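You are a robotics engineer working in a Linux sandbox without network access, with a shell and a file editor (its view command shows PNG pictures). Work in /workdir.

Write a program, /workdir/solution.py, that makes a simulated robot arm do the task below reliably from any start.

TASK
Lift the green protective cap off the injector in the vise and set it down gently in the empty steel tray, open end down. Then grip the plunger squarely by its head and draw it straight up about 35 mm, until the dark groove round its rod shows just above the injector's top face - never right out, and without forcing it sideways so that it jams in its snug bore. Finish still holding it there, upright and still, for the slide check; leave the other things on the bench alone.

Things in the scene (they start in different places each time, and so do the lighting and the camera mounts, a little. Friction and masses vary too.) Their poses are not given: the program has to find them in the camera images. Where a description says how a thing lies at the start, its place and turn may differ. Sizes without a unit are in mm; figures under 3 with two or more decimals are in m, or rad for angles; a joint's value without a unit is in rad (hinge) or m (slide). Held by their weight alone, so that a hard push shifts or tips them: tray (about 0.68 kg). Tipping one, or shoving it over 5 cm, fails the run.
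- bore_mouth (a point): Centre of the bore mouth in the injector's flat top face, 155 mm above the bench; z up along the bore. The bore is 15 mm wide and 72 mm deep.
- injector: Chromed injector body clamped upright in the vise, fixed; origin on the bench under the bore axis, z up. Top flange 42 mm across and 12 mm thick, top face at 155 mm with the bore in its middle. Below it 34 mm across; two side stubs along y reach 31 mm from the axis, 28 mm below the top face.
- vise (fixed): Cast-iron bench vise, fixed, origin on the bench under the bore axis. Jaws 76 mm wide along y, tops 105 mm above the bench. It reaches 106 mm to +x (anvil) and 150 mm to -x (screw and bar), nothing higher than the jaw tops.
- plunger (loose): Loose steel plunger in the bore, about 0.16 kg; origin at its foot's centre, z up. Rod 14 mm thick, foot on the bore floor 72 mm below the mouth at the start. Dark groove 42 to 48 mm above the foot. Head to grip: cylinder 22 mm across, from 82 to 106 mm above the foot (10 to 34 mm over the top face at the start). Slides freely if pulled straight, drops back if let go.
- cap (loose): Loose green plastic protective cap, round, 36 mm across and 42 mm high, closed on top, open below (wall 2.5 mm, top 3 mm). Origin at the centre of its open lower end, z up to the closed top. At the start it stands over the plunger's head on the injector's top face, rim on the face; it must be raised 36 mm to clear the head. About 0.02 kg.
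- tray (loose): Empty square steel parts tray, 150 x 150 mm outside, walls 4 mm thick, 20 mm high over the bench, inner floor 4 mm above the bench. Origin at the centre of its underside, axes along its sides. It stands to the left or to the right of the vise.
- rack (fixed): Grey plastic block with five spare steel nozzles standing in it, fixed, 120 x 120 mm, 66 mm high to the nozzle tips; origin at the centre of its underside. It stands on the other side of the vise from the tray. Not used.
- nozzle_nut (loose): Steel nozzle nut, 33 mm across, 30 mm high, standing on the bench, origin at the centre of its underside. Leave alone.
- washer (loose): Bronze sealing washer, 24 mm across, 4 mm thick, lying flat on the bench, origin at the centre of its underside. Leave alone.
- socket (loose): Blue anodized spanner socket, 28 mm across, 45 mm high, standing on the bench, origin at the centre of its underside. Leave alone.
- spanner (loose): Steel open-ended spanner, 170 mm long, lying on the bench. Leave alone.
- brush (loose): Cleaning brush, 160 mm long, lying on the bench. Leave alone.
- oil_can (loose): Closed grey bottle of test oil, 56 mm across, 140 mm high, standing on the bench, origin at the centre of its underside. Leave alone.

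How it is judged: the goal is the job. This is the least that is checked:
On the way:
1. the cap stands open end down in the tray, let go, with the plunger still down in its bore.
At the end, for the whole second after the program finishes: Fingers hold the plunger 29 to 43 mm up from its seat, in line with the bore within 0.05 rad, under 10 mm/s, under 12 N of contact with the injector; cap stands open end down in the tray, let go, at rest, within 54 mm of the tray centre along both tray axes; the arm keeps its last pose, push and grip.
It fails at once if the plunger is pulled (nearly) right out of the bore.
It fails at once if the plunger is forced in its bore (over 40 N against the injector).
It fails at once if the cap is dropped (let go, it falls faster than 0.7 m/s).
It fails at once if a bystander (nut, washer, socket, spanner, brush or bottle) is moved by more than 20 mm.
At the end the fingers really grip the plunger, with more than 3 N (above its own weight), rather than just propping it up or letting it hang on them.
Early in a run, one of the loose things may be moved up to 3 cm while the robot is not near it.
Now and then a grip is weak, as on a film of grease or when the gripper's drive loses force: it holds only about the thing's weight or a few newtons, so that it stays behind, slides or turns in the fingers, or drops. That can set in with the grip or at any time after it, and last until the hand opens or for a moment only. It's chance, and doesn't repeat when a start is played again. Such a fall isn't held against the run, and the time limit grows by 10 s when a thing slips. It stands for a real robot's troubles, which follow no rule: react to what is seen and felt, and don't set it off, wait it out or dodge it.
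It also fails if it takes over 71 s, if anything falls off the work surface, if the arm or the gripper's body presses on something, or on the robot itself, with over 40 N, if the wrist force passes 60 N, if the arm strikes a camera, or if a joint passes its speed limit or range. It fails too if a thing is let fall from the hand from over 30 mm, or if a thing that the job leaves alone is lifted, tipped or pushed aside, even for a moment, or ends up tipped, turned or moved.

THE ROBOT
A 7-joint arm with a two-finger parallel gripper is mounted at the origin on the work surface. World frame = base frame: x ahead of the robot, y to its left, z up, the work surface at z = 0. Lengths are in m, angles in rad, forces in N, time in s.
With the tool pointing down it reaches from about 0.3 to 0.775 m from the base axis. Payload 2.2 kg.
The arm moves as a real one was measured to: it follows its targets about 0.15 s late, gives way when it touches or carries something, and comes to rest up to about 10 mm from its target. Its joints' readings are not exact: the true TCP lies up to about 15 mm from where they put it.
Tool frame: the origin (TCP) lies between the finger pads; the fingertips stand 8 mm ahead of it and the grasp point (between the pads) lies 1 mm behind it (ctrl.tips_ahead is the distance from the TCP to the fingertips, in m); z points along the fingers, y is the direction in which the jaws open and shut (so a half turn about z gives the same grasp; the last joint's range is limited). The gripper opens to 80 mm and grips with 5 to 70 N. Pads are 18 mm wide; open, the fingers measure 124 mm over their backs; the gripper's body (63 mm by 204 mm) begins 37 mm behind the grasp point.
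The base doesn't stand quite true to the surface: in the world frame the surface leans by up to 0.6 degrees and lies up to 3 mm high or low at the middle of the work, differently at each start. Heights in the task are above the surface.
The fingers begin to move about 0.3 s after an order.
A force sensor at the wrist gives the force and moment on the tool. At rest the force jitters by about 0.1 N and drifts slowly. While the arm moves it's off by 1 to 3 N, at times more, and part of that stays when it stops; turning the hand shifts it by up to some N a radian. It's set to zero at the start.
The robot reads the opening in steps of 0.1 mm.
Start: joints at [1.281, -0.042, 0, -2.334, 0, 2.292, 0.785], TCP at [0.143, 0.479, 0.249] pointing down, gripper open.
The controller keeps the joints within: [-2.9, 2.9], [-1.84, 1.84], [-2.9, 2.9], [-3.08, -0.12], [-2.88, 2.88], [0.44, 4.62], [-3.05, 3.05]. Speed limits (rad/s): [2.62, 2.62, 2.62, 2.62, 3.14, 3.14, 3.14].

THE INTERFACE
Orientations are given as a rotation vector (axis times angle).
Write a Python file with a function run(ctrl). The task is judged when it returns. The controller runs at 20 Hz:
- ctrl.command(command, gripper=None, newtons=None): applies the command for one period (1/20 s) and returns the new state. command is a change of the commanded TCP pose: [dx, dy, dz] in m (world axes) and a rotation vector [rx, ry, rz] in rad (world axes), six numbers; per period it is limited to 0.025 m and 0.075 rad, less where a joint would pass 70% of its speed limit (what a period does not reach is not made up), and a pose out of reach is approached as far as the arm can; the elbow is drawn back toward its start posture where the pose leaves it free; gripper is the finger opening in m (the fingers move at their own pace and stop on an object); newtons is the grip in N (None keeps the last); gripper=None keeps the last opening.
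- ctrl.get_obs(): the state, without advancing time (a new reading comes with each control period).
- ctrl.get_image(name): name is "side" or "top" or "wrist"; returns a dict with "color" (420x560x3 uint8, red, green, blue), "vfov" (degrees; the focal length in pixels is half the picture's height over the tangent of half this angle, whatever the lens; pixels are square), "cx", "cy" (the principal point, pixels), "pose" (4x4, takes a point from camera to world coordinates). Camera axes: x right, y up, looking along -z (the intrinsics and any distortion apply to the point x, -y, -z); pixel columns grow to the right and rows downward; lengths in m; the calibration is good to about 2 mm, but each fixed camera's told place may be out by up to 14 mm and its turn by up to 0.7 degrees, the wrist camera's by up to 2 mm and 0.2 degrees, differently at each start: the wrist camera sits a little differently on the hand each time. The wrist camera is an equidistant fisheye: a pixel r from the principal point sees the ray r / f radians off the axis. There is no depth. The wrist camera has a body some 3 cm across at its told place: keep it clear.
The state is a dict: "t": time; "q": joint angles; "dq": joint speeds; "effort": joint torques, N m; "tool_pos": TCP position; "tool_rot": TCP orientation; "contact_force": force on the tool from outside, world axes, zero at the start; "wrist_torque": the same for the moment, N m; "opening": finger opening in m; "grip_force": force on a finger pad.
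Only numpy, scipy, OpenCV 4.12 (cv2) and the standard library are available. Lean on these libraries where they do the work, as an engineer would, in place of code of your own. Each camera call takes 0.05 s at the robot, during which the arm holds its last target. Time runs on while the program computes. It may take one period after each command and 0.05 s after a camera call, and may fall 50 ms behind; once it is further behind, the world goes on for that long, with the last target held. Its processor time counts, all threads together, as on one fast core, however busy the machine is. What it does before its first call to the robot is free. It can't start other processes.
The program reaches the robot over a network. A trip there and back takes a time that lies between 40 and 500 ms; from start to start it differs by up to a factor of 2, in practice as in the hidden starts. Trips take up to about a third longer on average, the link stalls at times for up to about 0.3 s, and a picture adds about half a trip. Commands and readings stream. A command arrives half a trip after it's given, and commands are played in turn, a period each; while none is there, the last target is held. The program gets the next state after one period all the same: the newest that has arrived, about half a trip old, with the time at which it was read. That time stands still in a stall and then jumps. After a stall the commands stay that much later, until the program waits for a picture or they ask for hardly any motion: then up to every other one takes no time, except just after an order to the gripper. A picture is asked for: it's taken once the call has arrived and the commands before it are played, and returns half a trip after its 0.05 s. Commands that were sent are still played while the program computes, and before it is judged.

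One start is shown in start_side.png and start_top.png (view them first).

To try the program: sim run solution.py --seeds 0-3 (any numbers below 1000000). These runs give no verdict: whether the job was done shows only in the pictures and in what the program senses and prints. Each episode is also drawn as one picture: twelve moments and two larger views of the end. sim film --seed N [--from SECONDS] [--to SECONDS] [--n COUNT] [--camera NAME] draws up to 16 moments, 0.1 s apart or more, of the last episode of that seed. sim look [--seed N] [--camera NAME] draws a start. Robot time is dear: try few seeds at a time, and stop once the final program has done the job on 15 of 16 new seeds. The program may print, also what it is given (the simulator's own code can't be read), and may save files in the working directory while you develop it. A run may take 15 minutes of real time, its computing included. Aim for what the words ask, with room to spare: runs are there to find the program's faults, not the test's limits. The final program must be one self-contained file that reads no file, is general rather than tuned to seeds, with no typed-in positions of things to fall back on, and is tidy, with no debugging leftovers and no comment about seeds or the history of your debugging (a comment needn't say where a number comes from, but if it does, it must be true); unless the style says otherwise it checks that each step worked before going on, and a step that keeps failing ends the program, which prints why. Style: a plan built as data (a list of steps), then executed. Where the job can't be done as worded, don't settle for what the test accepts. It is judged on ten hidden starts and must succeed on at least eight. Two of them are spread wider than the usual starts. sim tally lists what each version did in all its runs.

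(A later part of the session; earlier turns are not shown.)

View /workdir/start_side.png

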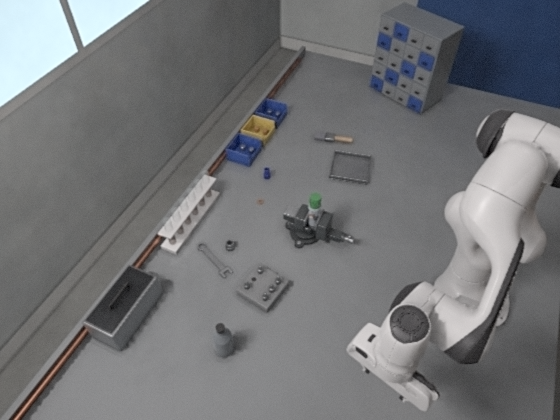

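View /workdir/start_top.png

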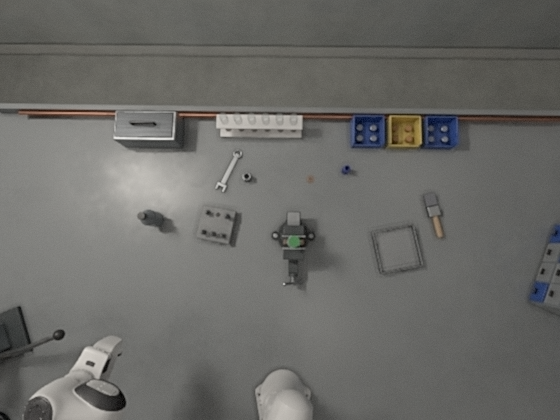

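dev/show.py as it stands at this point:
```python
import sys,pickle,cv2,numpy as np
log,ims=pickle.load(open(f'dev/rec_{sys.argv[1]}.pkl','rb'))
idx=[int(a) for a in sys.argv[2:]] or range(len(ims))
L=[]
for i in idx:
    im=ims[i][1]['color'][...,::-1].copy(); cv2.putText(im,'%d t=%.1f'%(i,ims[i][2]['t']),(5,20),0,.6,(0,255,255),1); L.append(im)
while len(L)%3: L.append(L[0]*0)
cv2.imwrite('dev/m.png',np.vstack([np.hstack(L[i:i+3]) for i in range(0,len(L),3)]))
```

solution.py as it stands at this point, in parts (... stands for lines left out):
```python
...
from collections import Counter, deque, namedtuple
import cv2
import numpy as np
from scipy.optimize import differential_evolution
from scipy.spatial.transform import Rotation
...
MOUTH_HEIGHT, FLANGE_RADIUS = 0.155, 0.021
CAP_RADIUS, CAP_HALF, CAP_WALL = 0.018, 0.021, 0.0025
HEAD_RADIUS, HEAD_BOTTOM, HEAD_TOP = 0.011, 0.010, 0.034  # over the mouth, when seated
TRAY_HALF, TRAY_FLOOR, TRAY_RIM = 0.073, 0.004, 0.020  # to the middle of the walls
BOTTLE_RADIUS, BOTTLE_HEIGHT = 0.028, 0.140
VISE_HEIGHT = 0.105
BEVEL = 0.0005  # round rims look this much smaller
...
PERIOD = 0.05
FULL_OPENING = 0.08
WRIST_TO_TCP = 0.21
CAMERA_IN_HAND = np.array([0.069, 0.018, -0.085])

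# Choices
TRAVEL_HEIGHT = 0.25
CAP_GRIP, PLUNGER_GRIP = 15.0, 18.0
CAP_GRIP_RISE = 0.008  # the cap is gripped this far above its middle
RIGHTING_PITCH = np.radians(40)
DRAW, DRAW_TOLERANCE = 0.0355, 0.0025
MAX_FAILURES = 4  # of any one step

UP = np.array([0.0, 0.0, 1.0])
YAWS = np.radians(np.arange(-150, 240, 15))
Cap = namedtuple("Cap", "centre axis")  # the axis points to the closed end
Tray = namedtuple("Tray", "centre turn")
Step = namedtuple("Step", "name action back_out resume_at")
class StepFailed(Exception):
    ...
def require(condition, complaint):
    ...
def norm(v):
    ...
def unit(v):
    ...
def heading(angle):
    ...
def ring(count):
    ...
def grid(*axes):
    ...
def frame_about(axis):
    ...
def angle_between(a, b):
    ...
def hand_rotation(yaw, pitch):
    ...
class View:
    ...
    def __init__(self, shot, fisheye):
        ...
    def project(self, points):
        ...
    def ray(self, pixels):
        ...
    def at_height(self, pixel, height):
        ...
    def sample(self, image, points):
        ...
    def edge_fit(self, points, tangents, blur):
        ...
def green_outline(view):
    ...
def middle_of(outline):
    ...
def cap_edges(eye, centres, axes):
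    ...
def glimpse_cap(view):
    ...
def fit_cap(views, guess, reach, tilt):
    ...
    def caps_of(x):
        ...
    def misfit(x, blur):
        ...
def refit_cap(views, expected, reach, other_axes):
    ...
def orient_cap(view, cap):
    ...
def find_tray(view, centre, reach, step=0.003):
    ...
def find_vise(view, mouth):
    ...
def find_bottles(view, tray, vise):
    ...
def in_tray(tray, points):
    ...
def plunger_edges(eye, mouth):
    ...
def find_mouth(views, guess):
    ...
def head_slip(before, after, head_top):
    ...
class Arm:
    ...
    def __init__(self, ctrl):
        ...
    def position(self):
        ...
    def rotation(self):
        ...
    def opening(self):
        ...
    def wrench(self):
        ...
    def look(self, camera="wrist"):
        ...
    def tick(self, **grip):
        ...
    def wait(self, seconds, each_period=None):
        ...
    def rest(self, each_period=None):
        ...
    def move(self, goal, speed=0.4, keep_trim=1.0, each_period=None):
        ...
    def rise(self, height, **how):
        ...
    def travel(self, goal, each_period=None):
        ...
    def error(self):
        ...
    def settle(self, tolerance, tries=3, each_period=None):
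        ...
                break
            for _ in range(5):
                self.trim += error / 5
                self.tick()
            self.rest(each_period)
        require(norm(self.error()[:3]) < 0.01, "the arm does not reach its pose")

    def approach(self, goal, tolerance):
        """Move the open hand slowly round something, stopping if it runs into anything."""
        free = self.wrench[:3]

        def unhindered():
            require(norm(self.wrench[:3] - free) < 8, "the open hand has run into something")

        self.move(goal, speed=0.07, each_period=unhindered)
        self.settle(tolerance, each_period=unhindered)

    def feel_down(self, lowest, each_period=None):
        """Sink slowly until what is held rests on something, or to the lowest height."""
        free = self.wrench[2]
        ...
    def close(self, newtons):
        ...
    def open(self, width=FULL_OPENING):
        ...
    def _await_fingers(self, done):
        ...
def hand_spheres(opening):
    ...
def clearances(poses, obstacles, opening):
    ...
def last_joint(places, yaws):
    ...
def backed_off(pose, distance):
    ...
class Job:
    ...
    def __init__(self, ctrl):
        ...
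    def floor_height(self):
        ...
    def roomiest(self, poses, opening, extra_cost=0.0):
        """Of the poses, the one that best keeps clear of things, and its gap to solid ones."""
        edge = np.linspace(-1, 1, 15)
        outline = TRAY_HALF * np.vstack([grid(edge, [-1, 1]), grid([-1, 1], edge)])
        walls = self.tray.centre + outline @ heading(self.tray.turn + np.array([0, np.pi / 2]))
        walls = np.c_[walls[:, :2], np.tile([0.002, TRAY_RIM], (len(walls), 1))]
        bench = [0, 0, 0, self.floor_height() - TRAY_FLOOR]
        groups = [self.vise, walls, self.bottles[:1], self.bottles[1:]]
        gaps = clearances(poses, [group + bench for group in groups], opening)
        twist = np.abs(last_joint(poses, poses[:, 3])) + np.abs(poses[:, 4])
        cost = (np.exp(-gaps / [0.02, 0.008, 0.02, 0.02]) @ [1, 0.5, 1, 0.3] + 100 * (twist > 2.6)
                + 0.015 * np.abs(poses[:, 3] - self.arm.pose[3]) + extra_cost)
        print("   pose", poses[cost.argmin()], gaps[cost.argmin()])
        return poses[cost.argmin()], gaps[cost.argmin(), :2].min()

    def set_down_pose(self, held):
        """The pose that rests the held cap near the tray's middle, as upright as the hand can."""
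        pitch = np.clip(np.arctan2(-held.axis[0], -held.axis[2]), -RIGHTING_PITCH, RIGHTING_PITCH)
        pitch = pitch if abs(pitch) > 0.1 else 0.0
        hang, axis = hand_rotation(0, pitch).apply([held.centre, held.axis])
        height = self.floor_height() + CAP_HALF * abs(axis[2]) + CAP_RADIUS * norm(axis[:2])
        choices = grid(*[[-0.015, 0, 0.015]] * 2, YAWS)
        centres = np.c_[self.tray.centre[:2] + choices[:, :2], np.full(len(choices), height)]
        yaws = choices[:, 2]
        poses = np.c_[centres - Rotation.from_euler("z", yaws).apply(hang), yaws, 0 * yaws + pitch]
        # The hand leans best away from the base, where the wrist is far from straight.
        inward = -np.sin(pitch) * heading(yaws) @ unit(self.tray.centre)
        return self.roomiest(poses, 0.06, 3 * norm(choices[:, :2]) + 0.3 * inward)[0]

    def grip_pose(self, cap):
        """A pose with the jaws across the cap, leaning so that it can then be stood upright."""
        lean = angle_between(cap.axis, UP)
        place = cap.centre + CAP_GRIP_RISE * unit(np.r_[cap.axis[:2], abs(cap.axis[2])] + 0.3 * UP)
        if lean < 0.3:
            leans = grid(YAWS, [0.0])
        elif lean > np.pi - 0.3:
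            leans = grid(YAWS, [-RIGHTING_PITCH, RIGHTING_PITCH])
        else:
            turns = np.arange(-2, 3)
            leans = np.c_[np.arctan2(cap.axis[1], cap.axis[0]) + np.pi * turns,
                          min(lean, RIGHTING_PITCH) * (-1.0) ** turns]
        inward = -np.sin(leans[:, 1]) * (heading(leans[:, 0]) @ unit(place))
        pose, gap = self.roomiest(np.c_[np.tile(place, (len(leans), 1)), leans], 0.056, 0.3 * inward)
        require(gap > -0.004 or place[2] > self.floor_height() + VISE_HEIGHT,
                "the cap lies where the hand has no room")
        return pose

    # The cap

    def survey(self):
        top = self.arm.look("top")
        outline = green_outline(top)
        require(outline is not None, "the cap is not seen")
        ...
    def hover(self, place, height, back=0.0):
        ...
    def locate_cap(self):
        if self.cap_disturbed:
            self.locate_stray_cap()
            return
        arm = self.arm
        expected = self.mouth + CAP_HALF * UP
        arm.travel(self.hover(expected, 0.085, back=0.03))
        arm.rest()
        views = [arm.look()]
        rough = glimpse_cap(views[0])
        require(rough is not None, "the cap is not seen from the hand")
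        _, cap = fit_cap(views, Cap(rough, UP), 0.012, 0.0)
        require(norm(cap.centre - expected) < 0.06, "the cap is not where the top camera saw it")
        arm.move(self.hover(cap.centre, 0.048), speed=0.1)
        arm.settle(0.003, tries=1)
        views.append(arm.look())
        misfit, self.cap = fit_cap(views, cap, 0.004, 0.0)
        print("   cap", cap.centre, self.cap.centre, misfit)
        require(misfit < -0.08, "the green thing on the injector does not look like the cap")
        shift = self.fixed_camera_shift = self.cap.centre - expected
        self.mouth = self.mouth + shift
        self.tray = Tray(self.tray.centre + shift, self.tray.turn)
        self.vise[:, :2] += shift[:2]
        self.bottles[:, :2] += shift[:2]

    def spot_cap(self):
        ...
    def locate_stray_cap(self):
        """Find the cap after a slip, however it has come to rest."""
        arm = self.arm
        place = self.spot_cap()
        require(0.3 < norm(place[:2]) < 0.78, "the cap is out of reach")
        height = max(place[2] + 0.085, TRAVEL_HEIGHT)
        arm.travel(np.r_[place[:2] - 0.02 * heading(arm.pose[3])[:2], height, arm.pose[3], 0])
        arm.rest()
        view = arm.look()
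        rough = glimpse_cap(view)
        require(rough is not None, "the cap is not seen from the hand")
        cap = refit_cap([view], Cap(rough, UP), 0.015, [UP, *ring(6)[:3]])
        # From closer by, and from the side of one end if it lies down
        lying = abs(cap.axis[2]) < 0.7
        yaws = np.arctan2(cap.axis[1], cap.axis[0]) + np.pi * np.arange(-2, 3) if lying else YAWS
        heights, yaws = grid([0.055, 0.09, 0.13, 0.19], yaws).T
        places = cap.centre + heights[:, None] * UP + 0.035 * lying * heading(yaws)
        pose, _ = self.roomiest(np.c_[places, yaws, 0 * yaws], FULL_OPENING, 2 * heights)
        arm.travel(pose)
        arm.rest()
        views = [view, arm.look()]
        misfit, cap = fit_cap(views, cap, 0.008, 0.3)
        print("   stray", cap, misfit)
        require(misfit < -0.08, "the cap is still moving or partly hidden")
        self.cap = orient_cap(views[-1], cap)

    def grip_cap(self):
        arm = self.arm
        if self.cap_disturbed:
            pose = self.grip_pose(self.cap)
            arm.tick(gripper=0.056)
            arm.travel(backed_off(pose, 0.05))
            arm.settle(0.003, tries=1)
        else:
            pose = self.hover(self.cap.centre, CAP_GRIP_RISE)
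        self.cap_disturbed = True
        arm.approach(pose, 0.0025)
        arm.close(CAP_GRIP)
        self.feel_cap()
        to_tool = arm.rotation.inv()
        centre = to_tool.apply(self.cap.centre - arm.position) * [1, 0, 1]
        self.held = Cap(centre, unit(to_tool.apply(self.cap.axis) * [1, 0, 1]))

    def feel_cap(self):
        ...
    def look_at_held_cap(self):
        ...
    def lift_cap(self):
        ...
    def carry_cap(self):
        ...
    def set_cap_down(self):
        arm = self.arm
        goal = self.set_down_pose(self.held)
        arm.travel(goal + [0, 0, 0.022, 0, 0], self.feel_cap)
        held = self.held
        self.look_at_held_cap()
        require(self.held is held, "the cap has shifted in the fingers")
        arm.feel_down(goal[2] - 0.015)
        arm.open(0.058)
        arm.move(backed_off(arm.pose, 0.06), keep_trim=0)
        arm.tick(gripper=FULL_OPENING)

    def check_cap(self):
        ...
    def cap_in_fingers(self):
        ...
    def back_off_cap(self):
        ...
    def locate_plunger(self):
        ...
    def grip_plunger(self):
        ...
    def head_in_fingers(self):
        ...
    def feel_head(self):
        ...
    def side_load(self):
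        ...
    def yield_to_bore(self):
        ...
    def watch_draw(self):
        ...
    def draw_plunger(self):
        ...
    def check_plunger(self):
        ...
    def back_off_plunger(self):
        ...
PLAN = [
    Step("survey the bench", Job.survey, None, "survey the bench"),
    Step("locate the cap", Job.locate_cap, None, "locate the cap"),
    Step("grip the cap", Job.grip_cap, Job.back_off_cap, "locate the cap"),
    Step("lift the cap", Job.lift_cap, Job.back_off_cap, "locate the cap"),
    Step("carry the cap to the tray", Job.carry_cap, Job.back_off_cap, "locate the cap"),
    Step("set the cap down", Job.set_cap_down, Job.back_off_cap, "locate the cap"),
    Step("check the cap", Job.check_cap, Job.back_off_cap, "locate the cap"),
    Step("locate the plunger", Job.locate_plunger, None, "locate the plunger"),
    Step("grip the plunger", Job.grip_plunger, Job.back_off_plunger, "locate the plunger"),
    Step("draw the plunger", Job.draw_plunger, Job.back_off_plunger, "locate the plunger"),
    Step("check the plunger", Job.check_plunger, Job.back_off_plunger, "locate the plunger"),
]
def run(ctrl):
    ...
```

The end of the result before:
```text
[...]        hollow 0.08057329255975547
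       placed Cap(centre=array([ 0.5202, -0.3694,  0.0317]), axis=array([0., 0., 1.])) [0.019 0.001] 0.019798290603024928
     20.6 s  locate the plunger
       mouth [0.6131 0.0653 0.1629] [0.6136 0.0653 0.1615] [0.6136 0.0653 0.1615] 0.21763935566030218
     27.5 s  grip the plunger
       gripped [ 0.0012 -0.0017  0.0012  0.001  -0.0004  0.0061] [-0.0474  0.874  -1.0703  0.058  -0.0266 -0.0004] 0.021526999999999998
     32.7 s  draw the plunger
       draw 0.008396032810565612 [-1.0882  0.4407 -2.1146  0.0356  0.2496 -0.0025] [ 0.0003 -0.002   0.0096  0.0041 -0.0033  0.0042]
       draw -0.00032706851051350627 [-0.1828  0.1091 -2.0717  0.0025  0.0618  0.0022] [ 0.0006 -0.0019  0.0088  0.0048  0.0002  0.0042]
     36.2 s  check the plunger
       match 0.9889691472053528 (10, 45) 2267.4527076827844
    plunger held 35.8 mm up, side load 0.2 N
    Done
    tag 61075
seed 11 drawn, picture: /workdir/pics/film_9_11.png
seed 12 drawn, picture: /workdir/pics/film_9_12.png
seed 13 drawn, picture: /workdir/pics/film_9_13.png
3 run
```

```bash
cd /workdir && cat > dev/drop.py <<'E'

_feel=Job.feel_cap; _st={'n':0}
def _f(self):
    if self.cap_disturbed and _st['n']==0 and norm(self.arm.pose[:2]-self.tray.centre[:2])<DROP_AT:
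        _st['n']=1; print('INJECT'); self.arm.tick(gripper=0.05); self.arm.wait(0.45); self.arm.tick(gripper=0.0)
    _feel(self)
Job.feel_cap=_f
E
(cat solution.py; echo DROP_AT=0.12; cat dev/drop.py dev/rec.py) > dev/r.py; sim run dev/r.py --seeds 12 | grep -v settle
```

```text
seed 12: ran (36.8 s, 2.42 s of it while the program computed)
  peaks (forces smoothed over 0.04 s; joint_speed as a share of its limit): {'wrist_N': 3.9, 'joint_speed': 0.27}
  printed:
      0.0 s  survey the bench
       pose [ 0.4816 -0.1584  0.033   0.7854  0.    ] [0.2244 0.0327 0.148  0.048 ]
      0.1 s  locate the cap
       cap [0.6142 0.1497 0.1873] [0.6139 0.1496 0.1862] -0.22185672957456742
      5.0 s  grip the cap
      8.1 s  lift the cap
      9.2 s  carry the cap to the tray
    INJECT
             failed: the cap is not between the fingers
     13.4 s  locate the cap
       refit -0.15 [0.5603 0.111  0.0883] [(np.float64(-0.198), array([0.559 , 0.1106, 0.083 ]), array([0.1282, 0.0026, 0.9917])), (np.float64(-0.128), array([0.5523, 0.1059, 0.0227]), array([ 0.9708, -0.1539, -0.184 ])), (np.float64(-0.214), array([0.5519, 0.1067, 0.0292]), array([0.1174, 0.9919, 0.0482])), (np.float64(-0.2), array([0.5529, 0.1066, 0.035 ]), array([ 0.1156,  0.9909, -0.069 ]))]
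       pose [0.556  0.1415 0.2192 1.453  0.    ] [0.0121 0.2952 0.0893 0.3423]
       stray Cap(centre=array([0.5509, 0.1064, 0.023 ]), axis=array([0.1321, 0.99  , 0.0487])) -0.16926881359671994
       hollow 0.14360151937822963
     18.4 s  grip the cap
       pose [0.5519 0.1139 0.0256 1.4381 0.6981] [-0.05    0.2005  0.0364  0.3289]
             failed: the cap lies where the hand has no room
     19.6 s  locate the cap
       refit -0.103 [0.5541 0.1129 0.0757] [(np.float64(-0.161), array([0.5543, 0.1145, 0.0707]), array([ 0.1028, -0.1724,  0.9796])), (np.float64(-0.13), array([0.5485, 0.1058, 0.0296]), array([ 0.9478, -0.2981, -0.1133])), (np.float64(-0.178), array([0.5498, 0.1043, 0.0247]), array([ 0.171 ,  0.9811, -0.0901])), (np.float64(-0.162), array([0.5504, 0.1048, 0.0293]), array([ 0.1466,  0.9767, -0.1564]))]
       pose [0.5558 0.1388 0.2147 1.3983 0.    ] [0.0075 0.288  0.0826 0.3429]
       stray Cap(centre=array([0.5504, 0.1055, 0.0209]), axis=array([0.1234, 0.9923, 0.0047])) -0.14381066568645284
       hollow 0.09716573560510854
     23.9 s  grip the cap
       pose [0.5513 0.1131 0.0232 1.447  0.6981] [-0.0489  0.1999  0.0364  0.3275]
             failed: the cap lies where the hand has no room
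     25.2 s  locate the cap
       refit -0.11 [0.5549 0.1154 0.0838] [(np.float64(-0.16), array([0.5549, 0.114 , 0.0727]), array([ 0.0931, -0.1334,  0.9867])), (np.float64(-0.135), array([0.5483, 0.1052, 0.0254]), array([ 0.9479, -0.2935, -0.1242])), (np.float64(-0.179), array([0.5508, 0.1054, 0.0281]), array([ 0.1556,  0.984 , -0.0871])), (np.float64(-0.116), array([0.5474, 0.1066, 0.0363]), array([-0.8884,  0.3858,  0.2489]))]
       pose [0.5562 0.14   0.2181 1.414  0.    ] [0.0109 0.2918 0.0862 0.3439]
       stray Cap(centre=array([0.5503, 0.1054, 0.0208]), axis=array([ 0.1322,  0.9912, -0.0031])) -0.15135297533727232
       hollow 0.1161270468365262
     29.7 s  grip the cap
       pose [0.5513 0.113  0.0231 1.4383 0.6981] [-0.0491  0.1995  0.0354  0.3278]
             failed: the cap lies where the hand has no room
     30.9 s  locate the cap
       refit -0.11 [0.5556 0.1154 0.0828] [(np.float64(-0.164), array([0.5546, 0.1128, 0.0663]), array([ 0.1234, -0.1448,  0.9817])), (np.float64(-0.138), array([0.5484, 0.1054, 0.0258]), array([ 0.9477, -0.2975, -0.116 ])), (np.float64(-0.182), array([0.5502, 0.1049, 0.0292]), array([ 0.2426,  0.9657, -0.0923])), (np.float64(-0.123), array([0.5481, 0.1064, 0.0333]), array([-0.9141,  0.3533,  0.1991]))]
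       pose [0.5588 0.1388 0.2192 1.3247 0.    ] [0.012  0.2885 0.0832 0.3515]
       stray Cap(centre=array([0.5501, 0.1053, 0.0209]), axis=array([ 0.1359,  0.9906, -0.0155])) -0.14089561172881415
       hollow 0.07577821846275726
     35.3 s  grip the cap
       pose [0.5511 0.1128 0.0233 1.4344 0.6981] [-0.0489  0.1991  0.0349  0.3277]
    Giving up: cannot grip the cap: the cap lies where the hand has no room
    tag 16679
seed 12 drawn, picture: /workdir/pics/film_10_12.png
1 run
```

```bash
cd /workdir && cp dev/rec_16679.pkl dev/rec_d1.pkl; python3 dev/show.py d1 3 4 5 
```

View /workdir/dev/m.png

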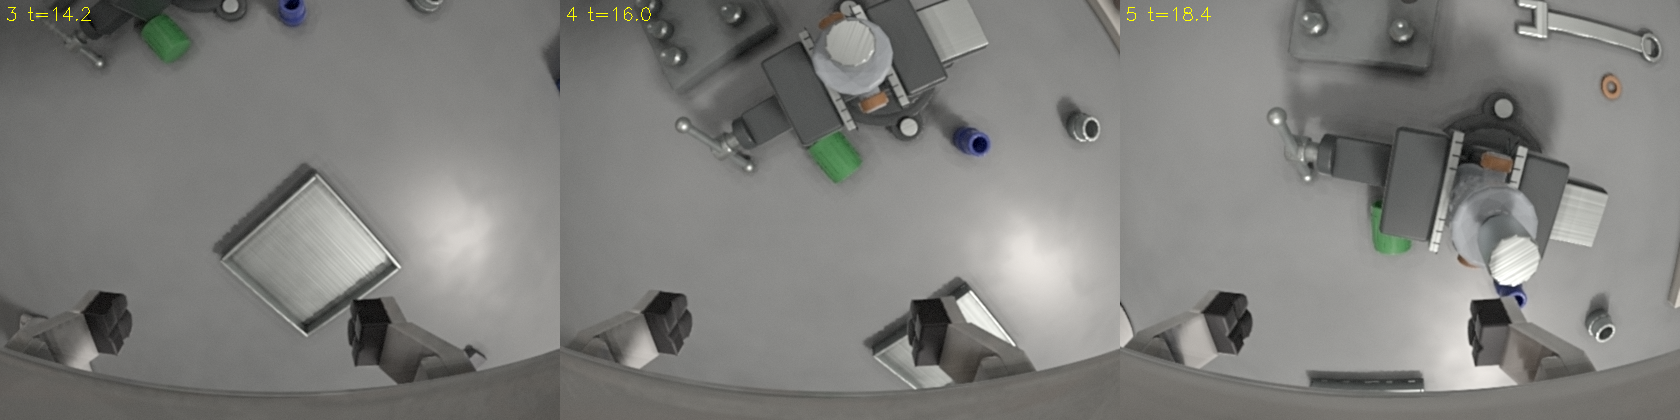

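```bash
cd /workdir && python3 - <<'E'
s=open('solution.py').read()
def sub(a,b,new):
    global s
    i=s.index(a); j=s.index(b,i) if b else len(s); s=s[:i]+new+s[j:]
sub("        pitch = np.clip(np.arctan2","        hang, axis",'''        upright = np.arctan2(-held.axis[0], -held.axis[2])
        if abs(upright) > RIGHTING_PITCH + 0.4:  # too far to turn: lay it on its side for now
            upright -= np.sign(upright) * np.pi / 2
        pitch = np.clip(upright, -RIGHTING_PITCH, RIGHTING_PITCH) if abs(upright) > 0.1 else 0.0
''')
sub("    def grip_pose","    # The cap\n",'''    def grip_pose(self, cap):
        """A pose with the jaws across the cap, if there is room leaning so as to right it."""
        lean = angle_between(cap.axis, UP)
        place = cap.centre + CAP_GRIP_RISE * unit(np.r_[cap.axis[:2], abs(cap.axis[2])] + 0.3 * UP)
        if lean < 0.3:
            choices = grid(YAWS, [0.0], [0.0])
        elif lean > np.pi - 0.3:
            choices = grid(YAWS, [-RIGHTING_PITCH, RIGHTING_PITCH], [0.0])
        else:
            turns, way = grid(np.arange(-2, 3), [1, 0, -1]).T
            choices = np.c_[np.arctan2(cap.axis[1], cap.axis[0]) + np.pi * turns,
                            min(lean, RIGHTING_PITCH) * way * (-1.0) ** turns, 2.0 * (way < 1)]
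        poses = np.c_[np.tile(place, (len(choices), 1)), choices[:, :2]]
        pose, gap = self.roomiest(poses, CAP_OPENING, choices[:, 2])
        require(gap > -0.018 or place[2] > self.floor_height() + VISE_HEIGHT,
                "the cap lies where the hand has no room")
        return pose

''')
sub("        # The hand leans best","    def grip_pose",'''        return self.roomiest(poses, CAP_OPENING, 3 * norm(choices[:, :2]))[0]

''')
sub("        cost = (np.exp","        print(",'''        # A leaning hand is best leant away from the base, where the wrist is far from straight.
        inward = -np.sin(poses[:, 4]) * (heading(poses[:, 3]) * unit(poses[:, :3])).sum(1)
        cost = (np.exp(-gaps / [0.02, 0.008, 0.02, 0.02]) @ [1, 0.5, 1, 0.3] + 100 * (twist > 2.7)
                + 0.3 * inward + 0.015 * np.abs(poses[:, 3] - self.arm.pose[3]) + extra_cost)
''')
s=s.replace("CAP_GRIP_RISE = ","CAP_OPENING = 0.056  # round the cap where room is short\nCAP_GRIP_RISE = ").replace("gripper=0.056","gripper=CAP_OPENING").replace("arm.open(0.058)","arm.open(CAP_OPENING)")
s=s.replace("        pose, _ = self.roomiest(np.c_[places, yaws, 0 * yaws], FULL_OPENING, 2 * heights)",
'''        eyes = places + CAMERA_IN_HAND[0] * heading(yaws)
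        behind_vise = np.exp(-norm(eyes[:, None, :2] - self.vise[:, :2]).min(1) / 0.05)
        pose, _ = self.roomiest(np.c_[places, yaws, 0 * yaws], FULL_OPENING, 2 * heights + behind_vise)''')
s=s.replace("def approach(self, goal, tolerance):","def approach(self, goal, tolerance, speed=0.07):").replace("self.move(goal, speed=0.07, each","self.move(goal, speed=speed, each")
sub("        if self.cap_disturbed:\n            pose","        arm.close(CAP",'''        if self.cap_disturbed:
            pose = self.grip_pose(self.cap)
            arm.tick(gripper=CAP_OPENING)
            arm.travel(backed_off(pose, 0.045))
            arm.settle(0.003, tries=1)
            arm.approach(pose, 0.003, speed=0.05)
        else:
            self.cap_disturbed = True
            arm.approach(self.hover(self.cap.centre, CAP_GRIP_RISE), 0.0025)
''')
open('solution.py','w').write(s)
E
(cat solution.py; echo DROP_AT=0.03; cat dev/drop.py dev/rec.py) > dev/r.py; sim run dev/r.py --seeds 11,13 | grep -v settle | cut -c1-420 | sed 's/np.float64//g; s/array//g'
```

```text
seed 11: ran (62.28 s, 1.75 s of it while the program computed)
  peaks (forces smoothed over 0.04 s; joint_speed as a share of its limit): {'wrist_N': 6.91, 'joint_speed': 0.69}
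  printed:
      0.0 s  survey the bench
       pose [0.4443 0.2083 0.033  0.7854 0.    ] [0.0577 0.0305 0.1107 0.0257]
      0.1 s  locate the cap
       cap [ 0.5651 -0.0515  0.183 ] [ 0.5635 -0.0534  0.1777] -0.23116332097205095
      6.2 s  grip the cap
      8.7 s  lift the cap
      9.7 s  carry the cap to the tray
    INJECT
             failed: the cap is not between the fingers
     13.7 s  locate the cap
       refit -0.209 [0.4179 0.2783 0.0982] [((-0.229), ([0.4073, 0.2746, 0.0627]), ([0.4653, 0.175 , 0.8677])), ((-0.272), ([0.4028, 0.2723, 0.0228]), ([0.9689, 0.2424, 0.0502])), ((-0.226), ([0.4066, 0.2737, 0.0599]), ([ 0.9011,  0.3413, -0.2675])), ((-0.208), ([0.4064, 0.2787, 0.0548]), ([-0.2437,  0.967 , -0.0739]))]
       pose [0.4367 0.2808 0.0778 0.2451 0.    ] [0.1194 0.0597 0.1889 0.0525]
       stray Cap(centre=([0.4021, 0.2744, 0.0255]), axis=([0.9699, 0.2432, 0.0124])) -0.2264102222482064
       hollow 0.353733448210066
     19.6 s  grip the cap
       pose [ 0.3947  0.2726  0.0279  0.2456 -0.6981] [ 0.1208  0.0138  0.2279 -0.03  ]
     28.4 s  lift the cap
     29.4 s  carry the cap to the tray
       refit -0.105 [0.4637 0.2015 0.2675] [((-0.263), ([0.4491, 0.1988, 0.2567]), ([-0.6501, -0.1152,  0.7511]))]
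       held Cap(centre=([0.0047, 0.    , 0.0063]), axis=([-0.7748, -0.    , -0.6323])) [-0.0126  0.      0.01  ] [-0.6353 -0.     -0.7716]
       tray Tray(centre=([0.4585, 0.2003, 0.0157]), turn=(0.20943951023931956)) Tray(centre=([0.4601, 0.2369, 0.0157]), turn=(0.2617993877991494))
     32.2 s  set the cap down
       pose [0.474  0.245  0.0264 0.5236 0.6888] [0.1152 0.0179 0.1421 0.102 ]
       refit -0.279 [0.4609 0.2414 0.0688] [((-0.287), ([0.4597, 0.241 , 0.0686]), ([-0.0215,  0.0089,  0.9997]))]
       held Cap(centre=([-0.0126,  0.    ,  0.01  ]), axis=([-0.6356, -0.    , -0.772 ])) [-0.0111  0.      0.0083] [-0.6356  0.     -0.772 ]
       touch 0.01694811067539548
     40.7 s  check the cap
       refit -0.288 [0.4611 0.2421 0.0246] [((-0.193), ([0.4527, 0.2408, 0.0132]), ([0.9418, 0.2896, 0.1709])), ((-0.184), ([0.4545, 0.2399, 0.0153]), ([0.8852, 0.4385, 0.1553])), ((-0.102), ([0.462 , 0.2447, 0.0319]), ([-0.793 ,  0.2612,  0.5504]))]
       hollow 0.17794006088606007
       placed Cap(centre=([0.4611, 0.2421, 0.0246]), axis=([-0.,  0.,  1.])) [0.0023 0.0047] 0.01893823079077353
     42.4 s  locate the plunger
       mouth [ 0.5635 -0.0534  0.1567] [ 0.563  -0.0549  0.1539] [ 0.562  -0.0539  0.1539] 0.2363695924351262
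     48.8 s  grip the plunger
       gripped [-0.0008 -0.0014  0.0013 -0.008   0.0008  0.0038] [-0.7623 -0.01    0.7388 -0.0077  0.1398  0.0057] 0.021526999999999998
     53.9 s  draw the plunger
       draw -0.02655279632619989 [ 0.4316 -0.3248 -1.3928 -0.0582 -0.0483 -0.0034] [-0.0033 -0.0033 -0.0252 -0.0135  0.008   0.0004]
       draw -0.02463495094258547 [ 0.895  -0.7334 -1.1395 -0.197  -0.2087 -0.0117] [-0.0015 -0.0026 -0.0313 -0.014   0.0035  0.0019]
       draw -0.0176845567462591 [ 1.4725 -0.9751 -1.1789 -0.3383 -0.3583 -0.0157] [ 0.0004 -0.0014 -0.0323 -0.015  -0.0091  0.0044]
       draw -0.009729097069986481 [ 1.1967 -0.9908 -1.0171 -0.3071 -0.3416 -0.0059] [ 0.0008 -0.0003 -0.0324 -0.0155 -0.0177  0.0066]
       draw -0.0015112690010324337 [ 0.7775 -0.5262 -1.1392 -0.1961 -0.2228 -0.0055] [-0.0002  0.0006 -0.0322 -0.0154 -0.0203  0.0077]
     60.7 s  check the plunger
       match 0.888893723487854 (10, 44) 2260.188483287547
    plunger held 36.7 mm up, side load 1.1 N
    Done
    tag 21915
seed 13: ran (20.13 s, 0.54 s of it while the program computed)
  peaks (forces smoothed over 0.04 s; joint_speed as a share of its limit): {'wrist_N': 2.5, 'joint_speed': 0.22}
  printed:
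      0.0 s  survey the bench
       pose [ 0.5279 -0.3309  0.033   1.0472  0.    ] [0.2881 0.0279 0.0537 0.1135]
      0.2 s  locate the cap
       cap [0.6125 0.0649 0.182 ] [0.6136 0.0656 0.1845] -0.22880357069475188
      6.2 s  grip the cap
      8.9 s  lift the cap
      9.9 s  carry the cap to the tray
    INJECT
             failed: the cap is not between the fingers
     15.3 s  locate the cap
             failed: the cap is out of reach
     16.4 s  locate the cap
             failed: the cap is out of reach
     17.2 s  locate the cap
             failed: the cap is out of reach
     17.9 s  locate the cap
    Giving up: cannot locate the cap: the cap is out of reach
    tag 61075
seed 11 drawn, picture: /workdir/pics/film_12_11.png
seed 13 drawn, picture: /workdir/pics/film_12_13.png
2 run
```

```bash
cd /workdir && cp dev/rec_21915.pkl dev/rec_d2.pkl; cp dev/rec_61075.pkl dev/rec_d3.pkl; python3 dev/show.py d2 3 4 5 6 7 8; cp dev/m.png dev/m2.png; python3 - <<'E'
import pickle,numpy as np
np.set_printoptions(precision=2,suppress=True,linewidth=200)
log,ims=pickle.load(open('dev/rec_d2.pkl','rb'))
for c,g,n,o in log[::8]:
    if 18<o['t']<48: print('%.1f'%o['t'],o['q'],o['dq'],o['tool_pos']*1e3,o['contact_force'].round(1),round(o['opening'],3))
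E
```

View /workdir/dev/m2.png

View /workdir/pics/film_12_13.png

```text
18.3 [ 0.47  0.09  0.1  -2.32  0.01  2.38  1.1 ] [ 0.04  0.46 -0.04 -0.16 -0.05  0.58  0.04] [430.71 278.11 198.47] [ 0.2  0.9 -1.1] 0.08
18.5 [ 0.48  0.24  0.09 -2.34 -0.01  2.55  1.11] [ 0.05  0.52 -0.05 -0.01 -0.06  0.53  0.04] [430.22 277.62 127.77] [-0.4 -1.   1. ] 0.08
19.1 [ 0.5   0.35  0.07 -2.33 -0.02  2.67  1.12] [ 0.02  0.03 -0.02 -0.   -0.    0.03  0.  ] [431.56 278.68  81.38] [-0.2  0.2 -0.1] 0.08
19.9 [ 0.51  0.35  0.06 -2.33 -0.02  2.67  1.12] [ 0. -0. -0.  0. -0. -0.  0.] [431.75 278.47  80.15] [-0.2  0.2  0.2] 0.08
20.3 [ 0.51  0.32  0.06 -2.32 -0.02  2.65  1.12] [ 0.   -0.39  0.    0.04  0.   -0.35  0.  ] [442.05 284.72 102.2 ] [-0.4  0.1 -0.6] 0.063
20.7 [ 0.51  0.1   0.06 -2.3  -0.02  2.42  1.12] [ 0.01 -0.46  0.    0.09  0.   -0.54  0.  ] [443.45 283.88 202.57] [-0.3 -0.1 -1.5] 0.056
21.1 [ 0.52  0.01  0.05 -2.28 -0.02  2.31  1.12] [ 0.02  0.   -0.   -0.01 -0.    0.   -0.  ] [440.04 281.47 249.1 ] [-0.   0.2  1. ] 0.056
21.5 [ 0.54 -0.09  0.06 -2.48 -0.15  2.58  1.26] [-0.   -0.52  0.1  -0.94 -1.03  1.27  0.99] [419.1  279.71 241.44] [ 0.2 -0.1  0.7] 0.056
21.9 [ 0.19 -0.27  0.36 -2.75 -0.88  3.03  1.95] [-1.65 -0.37  1.41 -0.2  -1.87  0.78  1.89] [375.2  274.64 248.59] [-1.2  0.9  0.6] 0.056
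22.3 [-0.26 -0.34  0.77 -2.76 -1.18  3.19  2.29] [-1.55 -0.17  1.44  0.13 -0.57  0.63  0.81] [365.03 269.52 236.53] [-1.1  0.1 -2.1] 0.056
22.7 [-0.92 -0.62  1.49 -2.78 -0.92  3.57  2.3 ] [-1.05 -0.81  1.56 -0.2   1.38  0.71 -0.47] [358.46 281.72 177.44] [-1.8 -0.1 -2.8] 0.056
23.1 [-1.19 -0.89  1.9  -2.78 -0.56  3.79  2.21] [-0.25 -0.35  0.41  0.1   0.38  0.23 -0.07] [360.36 264.59  92.36] [-0.3  0.3 -1.5] 0.056
23.5 [-1.22 -0.92  1.94 -2.77 -0.49  3.8   2.17] [-0.01  0.    0.04  0.    0.1   0.   -0.09] [365.95 265.18  87.21] [-0.5  0.5 -0.4] 0.056
23.9 [-1.22 -0.91  1.96 -2.77 -0.46  3.8   2.14] [-0.03  0.03  0.04  0.    0.07  0.   -0.08] [367.36 265.49  86.04] [-0.7  0.3 -0.2] 0.056
24.3 [-1.26 -0.91  2.02 -2.77 -0.41  3.82  2.11] [-0.28 -0.01  0.37  0.02  0.21  0.18 -0.09] [362.31 265.7   74.29] [-1.2 -0.5 -0.9] 0.056
24.7 [-1.31 -0.91  2.06 -2.76 -0.39  3.85  2.09] [-0.    0.    0.01  0.    0.02 -0.   -0.01] [363.57 265.43  65.31] [-1.1 -0.  -0. ] 0.056
25.1 [-1.32 -0.91  2.07 -2.76 -0.38  3.85  2.09] [-0.01  0.    0.02  0.    0.02 -0.   -0.01] [363.41 265.93  64.94] [-0.6 -0.1 -0.3] 0.056
25.5 [-1.35 -0.92  2.09 -2.74 -0.37  3.85  2.08] [-0.14 -0.07  0.1   0.11  0.02 -0.   -0.  ] [368.5  267.63  59.18] [-1.6 -0.7  0.5] 0.056
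25.9 [-1.4  -0.97  2.14 -2.68 -0.36  3.86  2.08] [-0.13 -0.12  0.09  0.13  0.02  0.03 -0.  ] [380.8  270.03  45.1 ] [-0.7  0.6 -0.1] 0.056
26.3 [-1.44 -1.    2.16 -2.64 -0.36  3.87  2.08] [-0.05 -0.06  0.03  0.06  0.    0.02  0.  ] [390.07 272.01  34.31] [-0.3 -0.4 -0.1] 0.056
26.7 [-1.45 -1.01  2.16 -2.63 -0.36  3.87  2.08] [-0.  0.  0. -0. -0.  0.  0.] [391.33 272.48  32.86] [-0.5 -0.1 -0.2] 0.056
27.1 [-1.45 -1.03  2.17 -2.63 -0.33  3.88  2.08] [ 0.   -0.12  0.05  0.04  0.11  0.05  0.  ] [393.15 272.7   30.29] [-0.7 -0.4  0.3] 0.056
27.5 [-1.45 -1.05  2.18 -2.62 -0.32  3.89  2.09] [ 0.  0.  0.  0. -0.  0.  0.] [394.66 272.59  27.21] [-0.5  0.  -0.4] 0.056
27.9 [-1.45 -1.05  2.18 -2.62 -0.32  3.89  2.09] [ 0. -0. -0.  0.  0. -0.  0.] [394.67 272.7   27.26] [-0.6  0.1 -0.3] 0.056
28.3 [-1.45 -1.05  2.18 -2.62 -0.32  3.89  2.09] [-0. -0. -0. -0.  0.  0.  0.] [394.65 272.74  27.27] [-0.5 -0.2  0. ] 0.034
28.7 [-1.44 -1.05  2.15 -2.62 -0.33  3.89  2.09] [ 0.17  0.14 -0.4  -0.03 -0.24  0.   -0.  ] [399.77 273.38  35.4 ] [-0.6 -0.7 -3.2] 0.034
29.1 [-1.32 -0.83  1.97 -2.7  -0.46  3.76  2.05] [ 0.15  0.4  -0.22 -0.15 -0.1  -0.24 -0.19] [399.88 278.84 101.71] [-0.7  0.7 -1.1] 0.034
29.5 [-1.26 -0.72  1.88 -2.73 -0.48  3.68  1.99] [ 0.13  0.22 -0.14 -0.07  0.   -0.16 -0.14] [399.33 277.25 129.13] [-0.4 -0.2  0.3] 0.034
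29.9 [-1.23 -0.68  1.84 -2.74 -0.48  3.67  1.96] [ 0.4   0.22 -0.58 -0.    0.   -0.17 -0.23] [401.1  275.65 141.22] [-1.3 -0.6 -2.3] 0.034
30.3 [-0.72 -0.47  1.27 -2.75 -0.56  3.38  1.84] [ 1.72  0.46 -1.78 -0.07 -0.27 -0.79 -0.19] [411.   282.75 247.11] [-1.  -0.9  1.1] 0.034
30.7 [-0.24 -0.38  0.8  -2.77 -0.57  3.18  1.75] [ 0.72  0.16 -0.8   0.    0.13 -0.39 -0.37] [398.77 273.15 272.98] [-1.4  0.3 -1.2] 0.034
31.1 [ 0.25 -0.27  0.26 -2.65 -0.19  2.79  1.25] [ 0.73  0.34 -0.93  0.6   0.98 -1.31 -1.25] [427.19 231.17 278.5 ] [-0.   0.2 -0. ] 0.034
31.5 [ 0.32 -0.11  0.1  -2.38 -0.02  2.35  0.99] [ 0.    0.34 -0.12  0.48  0.1  -0.62 -0.22] [457.46 199.82 270.85] [-0.5  0.3  1.3] 0.034
31.9 [ 0.33 -0.07  0.08 -2.33 -0.02  2.28  0.98] [ 0.02  0.   -0.03  0.01  0.   -0.01  0.  ] [460.82 202.46 267.09] [-0.2  0.1 -0. ] 0.034
32.8 [ 0.34 -0.07  0.08 -2.32 -0.01  2.26  0.97] [ 0.03  0.06 -0.01  0.18  0.03 -0.37 -0.11] [459.27 202.09 268.17] [-1.  -0.5 -0.6] 0.034
33.2 [ 0.37  0.08  0.07 -2.07 -0.    1.92  0.89] [ 0.1   0.71 -0.    0.98  0.   -1.17 -0.25] [461.18 218.87 272.29] [0.7 0.8 0.8] 0.034
33.6 [ 0.42  0.38  0.08 -1.67 -0.01  1.48  0.81] [ 0.09  0.56  0.    0.74 -0.08 -0.75 -0.1 ] [469.71 246.76 265.21] [-0.2 -0.7  0.3] 0.034
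34.0 [ 0.42  0.48  0.07 -1.58 -0.02  1.39  0.8 ] [-0.    0.23 -0.   -0.07  0.    0.14  0.  ] [472.53 249.95 246.55] [0.4 0.3 2.1] 0.034
34.4 [ 0.43  0.62  0.06 -1.64 -0.03  1.57  0.8 ] [ 0.03  0.4  -0.04 -0.08 -0.01  0.47 -0.  ] [470.96 248.91 140.91] [-0.7 -0.3  0.2] 0.034
34.8 [ 0.44  0.74  0.05 -1.64 -0.03  1.7   0.79] [ 0.02  0.09 -0.02  0.01 -0.    0.09 -0.01] [469.19 247.88  68.12] [ 0.5  0.3 -1.9] 0.034
35.2 [ 0.45  0.75  0.04 -1.64 -0.03  1.7   0.79] [ 0.02 -0.   -0.02 -0.    0.   -0.   -0.01] [472.5  249.2   68.26] [0.  0.5 0. ] 0.034
35.9 [ 0.45  0.75  0.04 -1.64 -0.03  1.7   0.79] [ 0.01 -0.   -0.01  0.    0.    0.   -0.  ] [472.75 248.66  68.19] [-0.   0.3  0.1] 0.034
36.3 [ 0.46  0.75  0.03 -1.64 -0.03  1.7   0.79] [ 0.01  0.03 -0.01 -0.   -0.    0.03 -0.  ] [472.03 247.95  64.04] [0.1 0.3 0. ] 0.034
36.7 [ 0.46  0.76  0.03 -1.64 -0.03  1.71  0.79] [ 0.01  0.02 -0.01  0.   -0.    0.02 -0.  ] [471.83 247.49  58.3 ] [0.1 0.1 0.5] 0.034
37.1 [ 0.47  0.77  0.02 -1.64 -0.03  1.72  0.79] [ 0.01  0.02 -0.01  0.    0.    0.03 -0.  ] [471.53 247.09  52.69] [-0.1  0.1 -0.1] 0.034
37.5 [ 0.47  0.78  0.02 -1.64 -0.03  1.73  0.79] [ 0.    0.02 -0.01 -0.   -0.    0.02 -0.  ] [471.2  246.71  47.28] [-0.3 -0.  -0. ] 0.034
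37.9 [ 0.47  0.79  0.02 -1.63 -0.03  1.74  0.79] [ 0.    0.03 -0.    0.01 -0.    0.02 -0.  ] [471.03 246.47  41.68] [-0.3  0.2 -0. ] 0.034
38.3 [ 0.47  0.8   0.02 -1.63 -0.03  1.75  0.79] [ 0.    0.03 -0.    0.01  0.    0.02 -0.  ] [471.11 246.39  36.25] [ 0.2  0.4 -0.1] 0.034
38.7 [ 0.47  0.81  0.02 -1.63 -0.03  1.76  0.78] [ 0.    0.03 -0.    0.01  0.    0.02 -0.  ] [471.15 246.32  30.58] [-0.  -0.4 -0.2] 0.034
39.1 [ 0.47  0.82  0.02 -1.62 -0.03  1.76  0.78] [ 0.    0.01 -0.    0.01 -0.   -0.    0.  ] [471.48 246.51  28.21] [0.2 0.3 4.1] 0.034
39.4 [ 0.47  0.82  0.02 -1.62 -0.03  1.76  0.78] [ 0.  0. -0. -0.  0.  0. -0.] [471.89 246.71  27.78] [-0.2  0.3  4.3] 0.034
39.9 [ 0.47  0.83  0.02 -1.62 -0.03  1.76  0.78] [ 0.    0.02 -0.    0.    0.    0.01 -0.  ] [471.37 246.24  24.79] [-0.6 -0.2  0.2] 0.052
40.3 [ 0.47  0.83  0.01 -1.61 -0.03  1.76  0.78] [ 0.  -0.  -0.   0.1 -0.   0.  -0. ] [474.07 247.69  26.04] [-0.7 -0.5  0.4] 0.056
40.7 [ 0.48  0.83  0.01 -1.5  -0.03  1.68  0.78] [ 0.01 -0.    0.    0.3  -0.   -0.29 -0.  ] [503.24 263.74  61.42] [1.1 0.7 0.1] 0.056
41.1 [ 0.48  0.82  0.01 -1.49 -0.03  1.69  0.78] [-0.   -0.22 -0.   -0.45  0.    0.68 -0.  ] [509.38 267.62  66.28] [ 0.9  0.9 -0.4] 0.061
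41.5 [ 0.48  0.55  0.01 -1.92 -0.03  2.19  0.78] [ 0.   -0.83 -0.02 -1.35  0.    1.52 -0.02] [501.27 262.81  83.17] [-0.3  0.8  0.3] 0.08
41.9 [ 0.48  0.36  0.01 -2.25 -0.02  2.59  0.77] [-0.   -0.11 -0.   -0.18  0.01  0.22 -0.01] [475.44 249.35  96.86] [-1.3 -0.6  0.2] 0.08
42.7 [ 0.48  0.36  0.01 -2.26 -0.02  2.6   0.77] [-0.  0.  0.  0.  0. -0.  0.] [475.83 249.42  97.97] [-0.3 -0.   0.3] 0.08
43.1 [ 0.48  0.3   0.01 -2.26 -0.02  2.59  0.77] [-0.   -0.4  -0.   -0.   -0.   -0.31  0.  ] [482.86 252.85 124.39] [-0.1  0.7 -2. ] 0.08
43.5 [ 0.48  0.11  0.01 -2.24 -0.02  2.38  0.77] [ 0.   -0.42  0.    0.12  0.   -0.54 -0.  ] [481.95 251.23 221.84] [ 0.3 -0.3 -0.8] 0.08
43.9 [ 0.48  0.03  0.   -2.2  -0.02  2.26  0.76] [-0.    0.   -0.04 -0.01  0.   -0.05 -0.08] [478.49 248.07 268.17] [-1.   0.4 -0.2] 0.08
44.3 [ 0.41  0.02 -0.06 -2.22 -0.02  2.25  0.59] [-0.31 -0.1  -0.27 -0.12  0.    0.   -0.75] [499.23 179.03 263.57] [-1.2 -0.5  3.2] 0.08
44.7 [ 0.28 -0.01 -0.18 -2.25 -0.02  2.25  0.27] [-0.37 -0.   -0.29 -0.    0.   -0.   -0.92] [519.56  54.17 266.02] [-1.5 -0.2 -0.5] 0.08
45.1 [ 0.17 -0.   -0.24 -2.23 -0.01  2.25 -0.01] [-0.19  0.12 -0.1   0.14  0.01  0.   -0.47] [528.74 -34.97 270.83] [-0.3  1.9  2. ] 0.08
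45.5 [ 0.11  0.05 -0.25 -2.18  0.01  2.25 -0.13] [ 0.    0.03  0.07  0.01  0.   -0.   -0.  ] [538.93 -77.65 267.59] [ 0.7 -1.1  1. ] 0.08
45.9 [ 0.09  0.05 -0.23 -2.18  0.01  2.25 -0.13] [-0.09  0.    0.07 -0.    0.   -0.    0.  ] [539.1  -74.73 265.45] [-0.5 -0.3  0.1] 0.08
46.7 [ 0.05  0.05 -0.18 -2.18  0.01  2.25 -0.13] [-0.02  0.    0.03 -0.    0.    0.    0.  ] [539.18 -74.41 265.29] [-0.3 -0.2  0.3] 0.08
47.1 [ 0.04  0.09 -0.15 -2.16  0.01  2.25 -0.13] [-0.    0.23  0.1   0.12  0.04  0.04  0.  ] [544.96 -61.23 250.9 ] [-1.1 -0.4 -0.5] 0.08
47.5 [ 0.03  0.16 -0.12 -2.13  0.02  2.27 -0.12] [-0.05  0.02  0.04  0.03 -0.   -0.   -0.  ] [559.09 -50.98 232.44] [-0.7  0.7  0.1] 0.08
47.9 [ 0.02  0.16 -0.11 -2.12  0.02  2.27 -0.12] [-0.03 -0.    0.04 -0.    0.   -0.    0.  ] [560.09 -51.7  233.35] [-0.2  0.2 -0.1] 0.08
```

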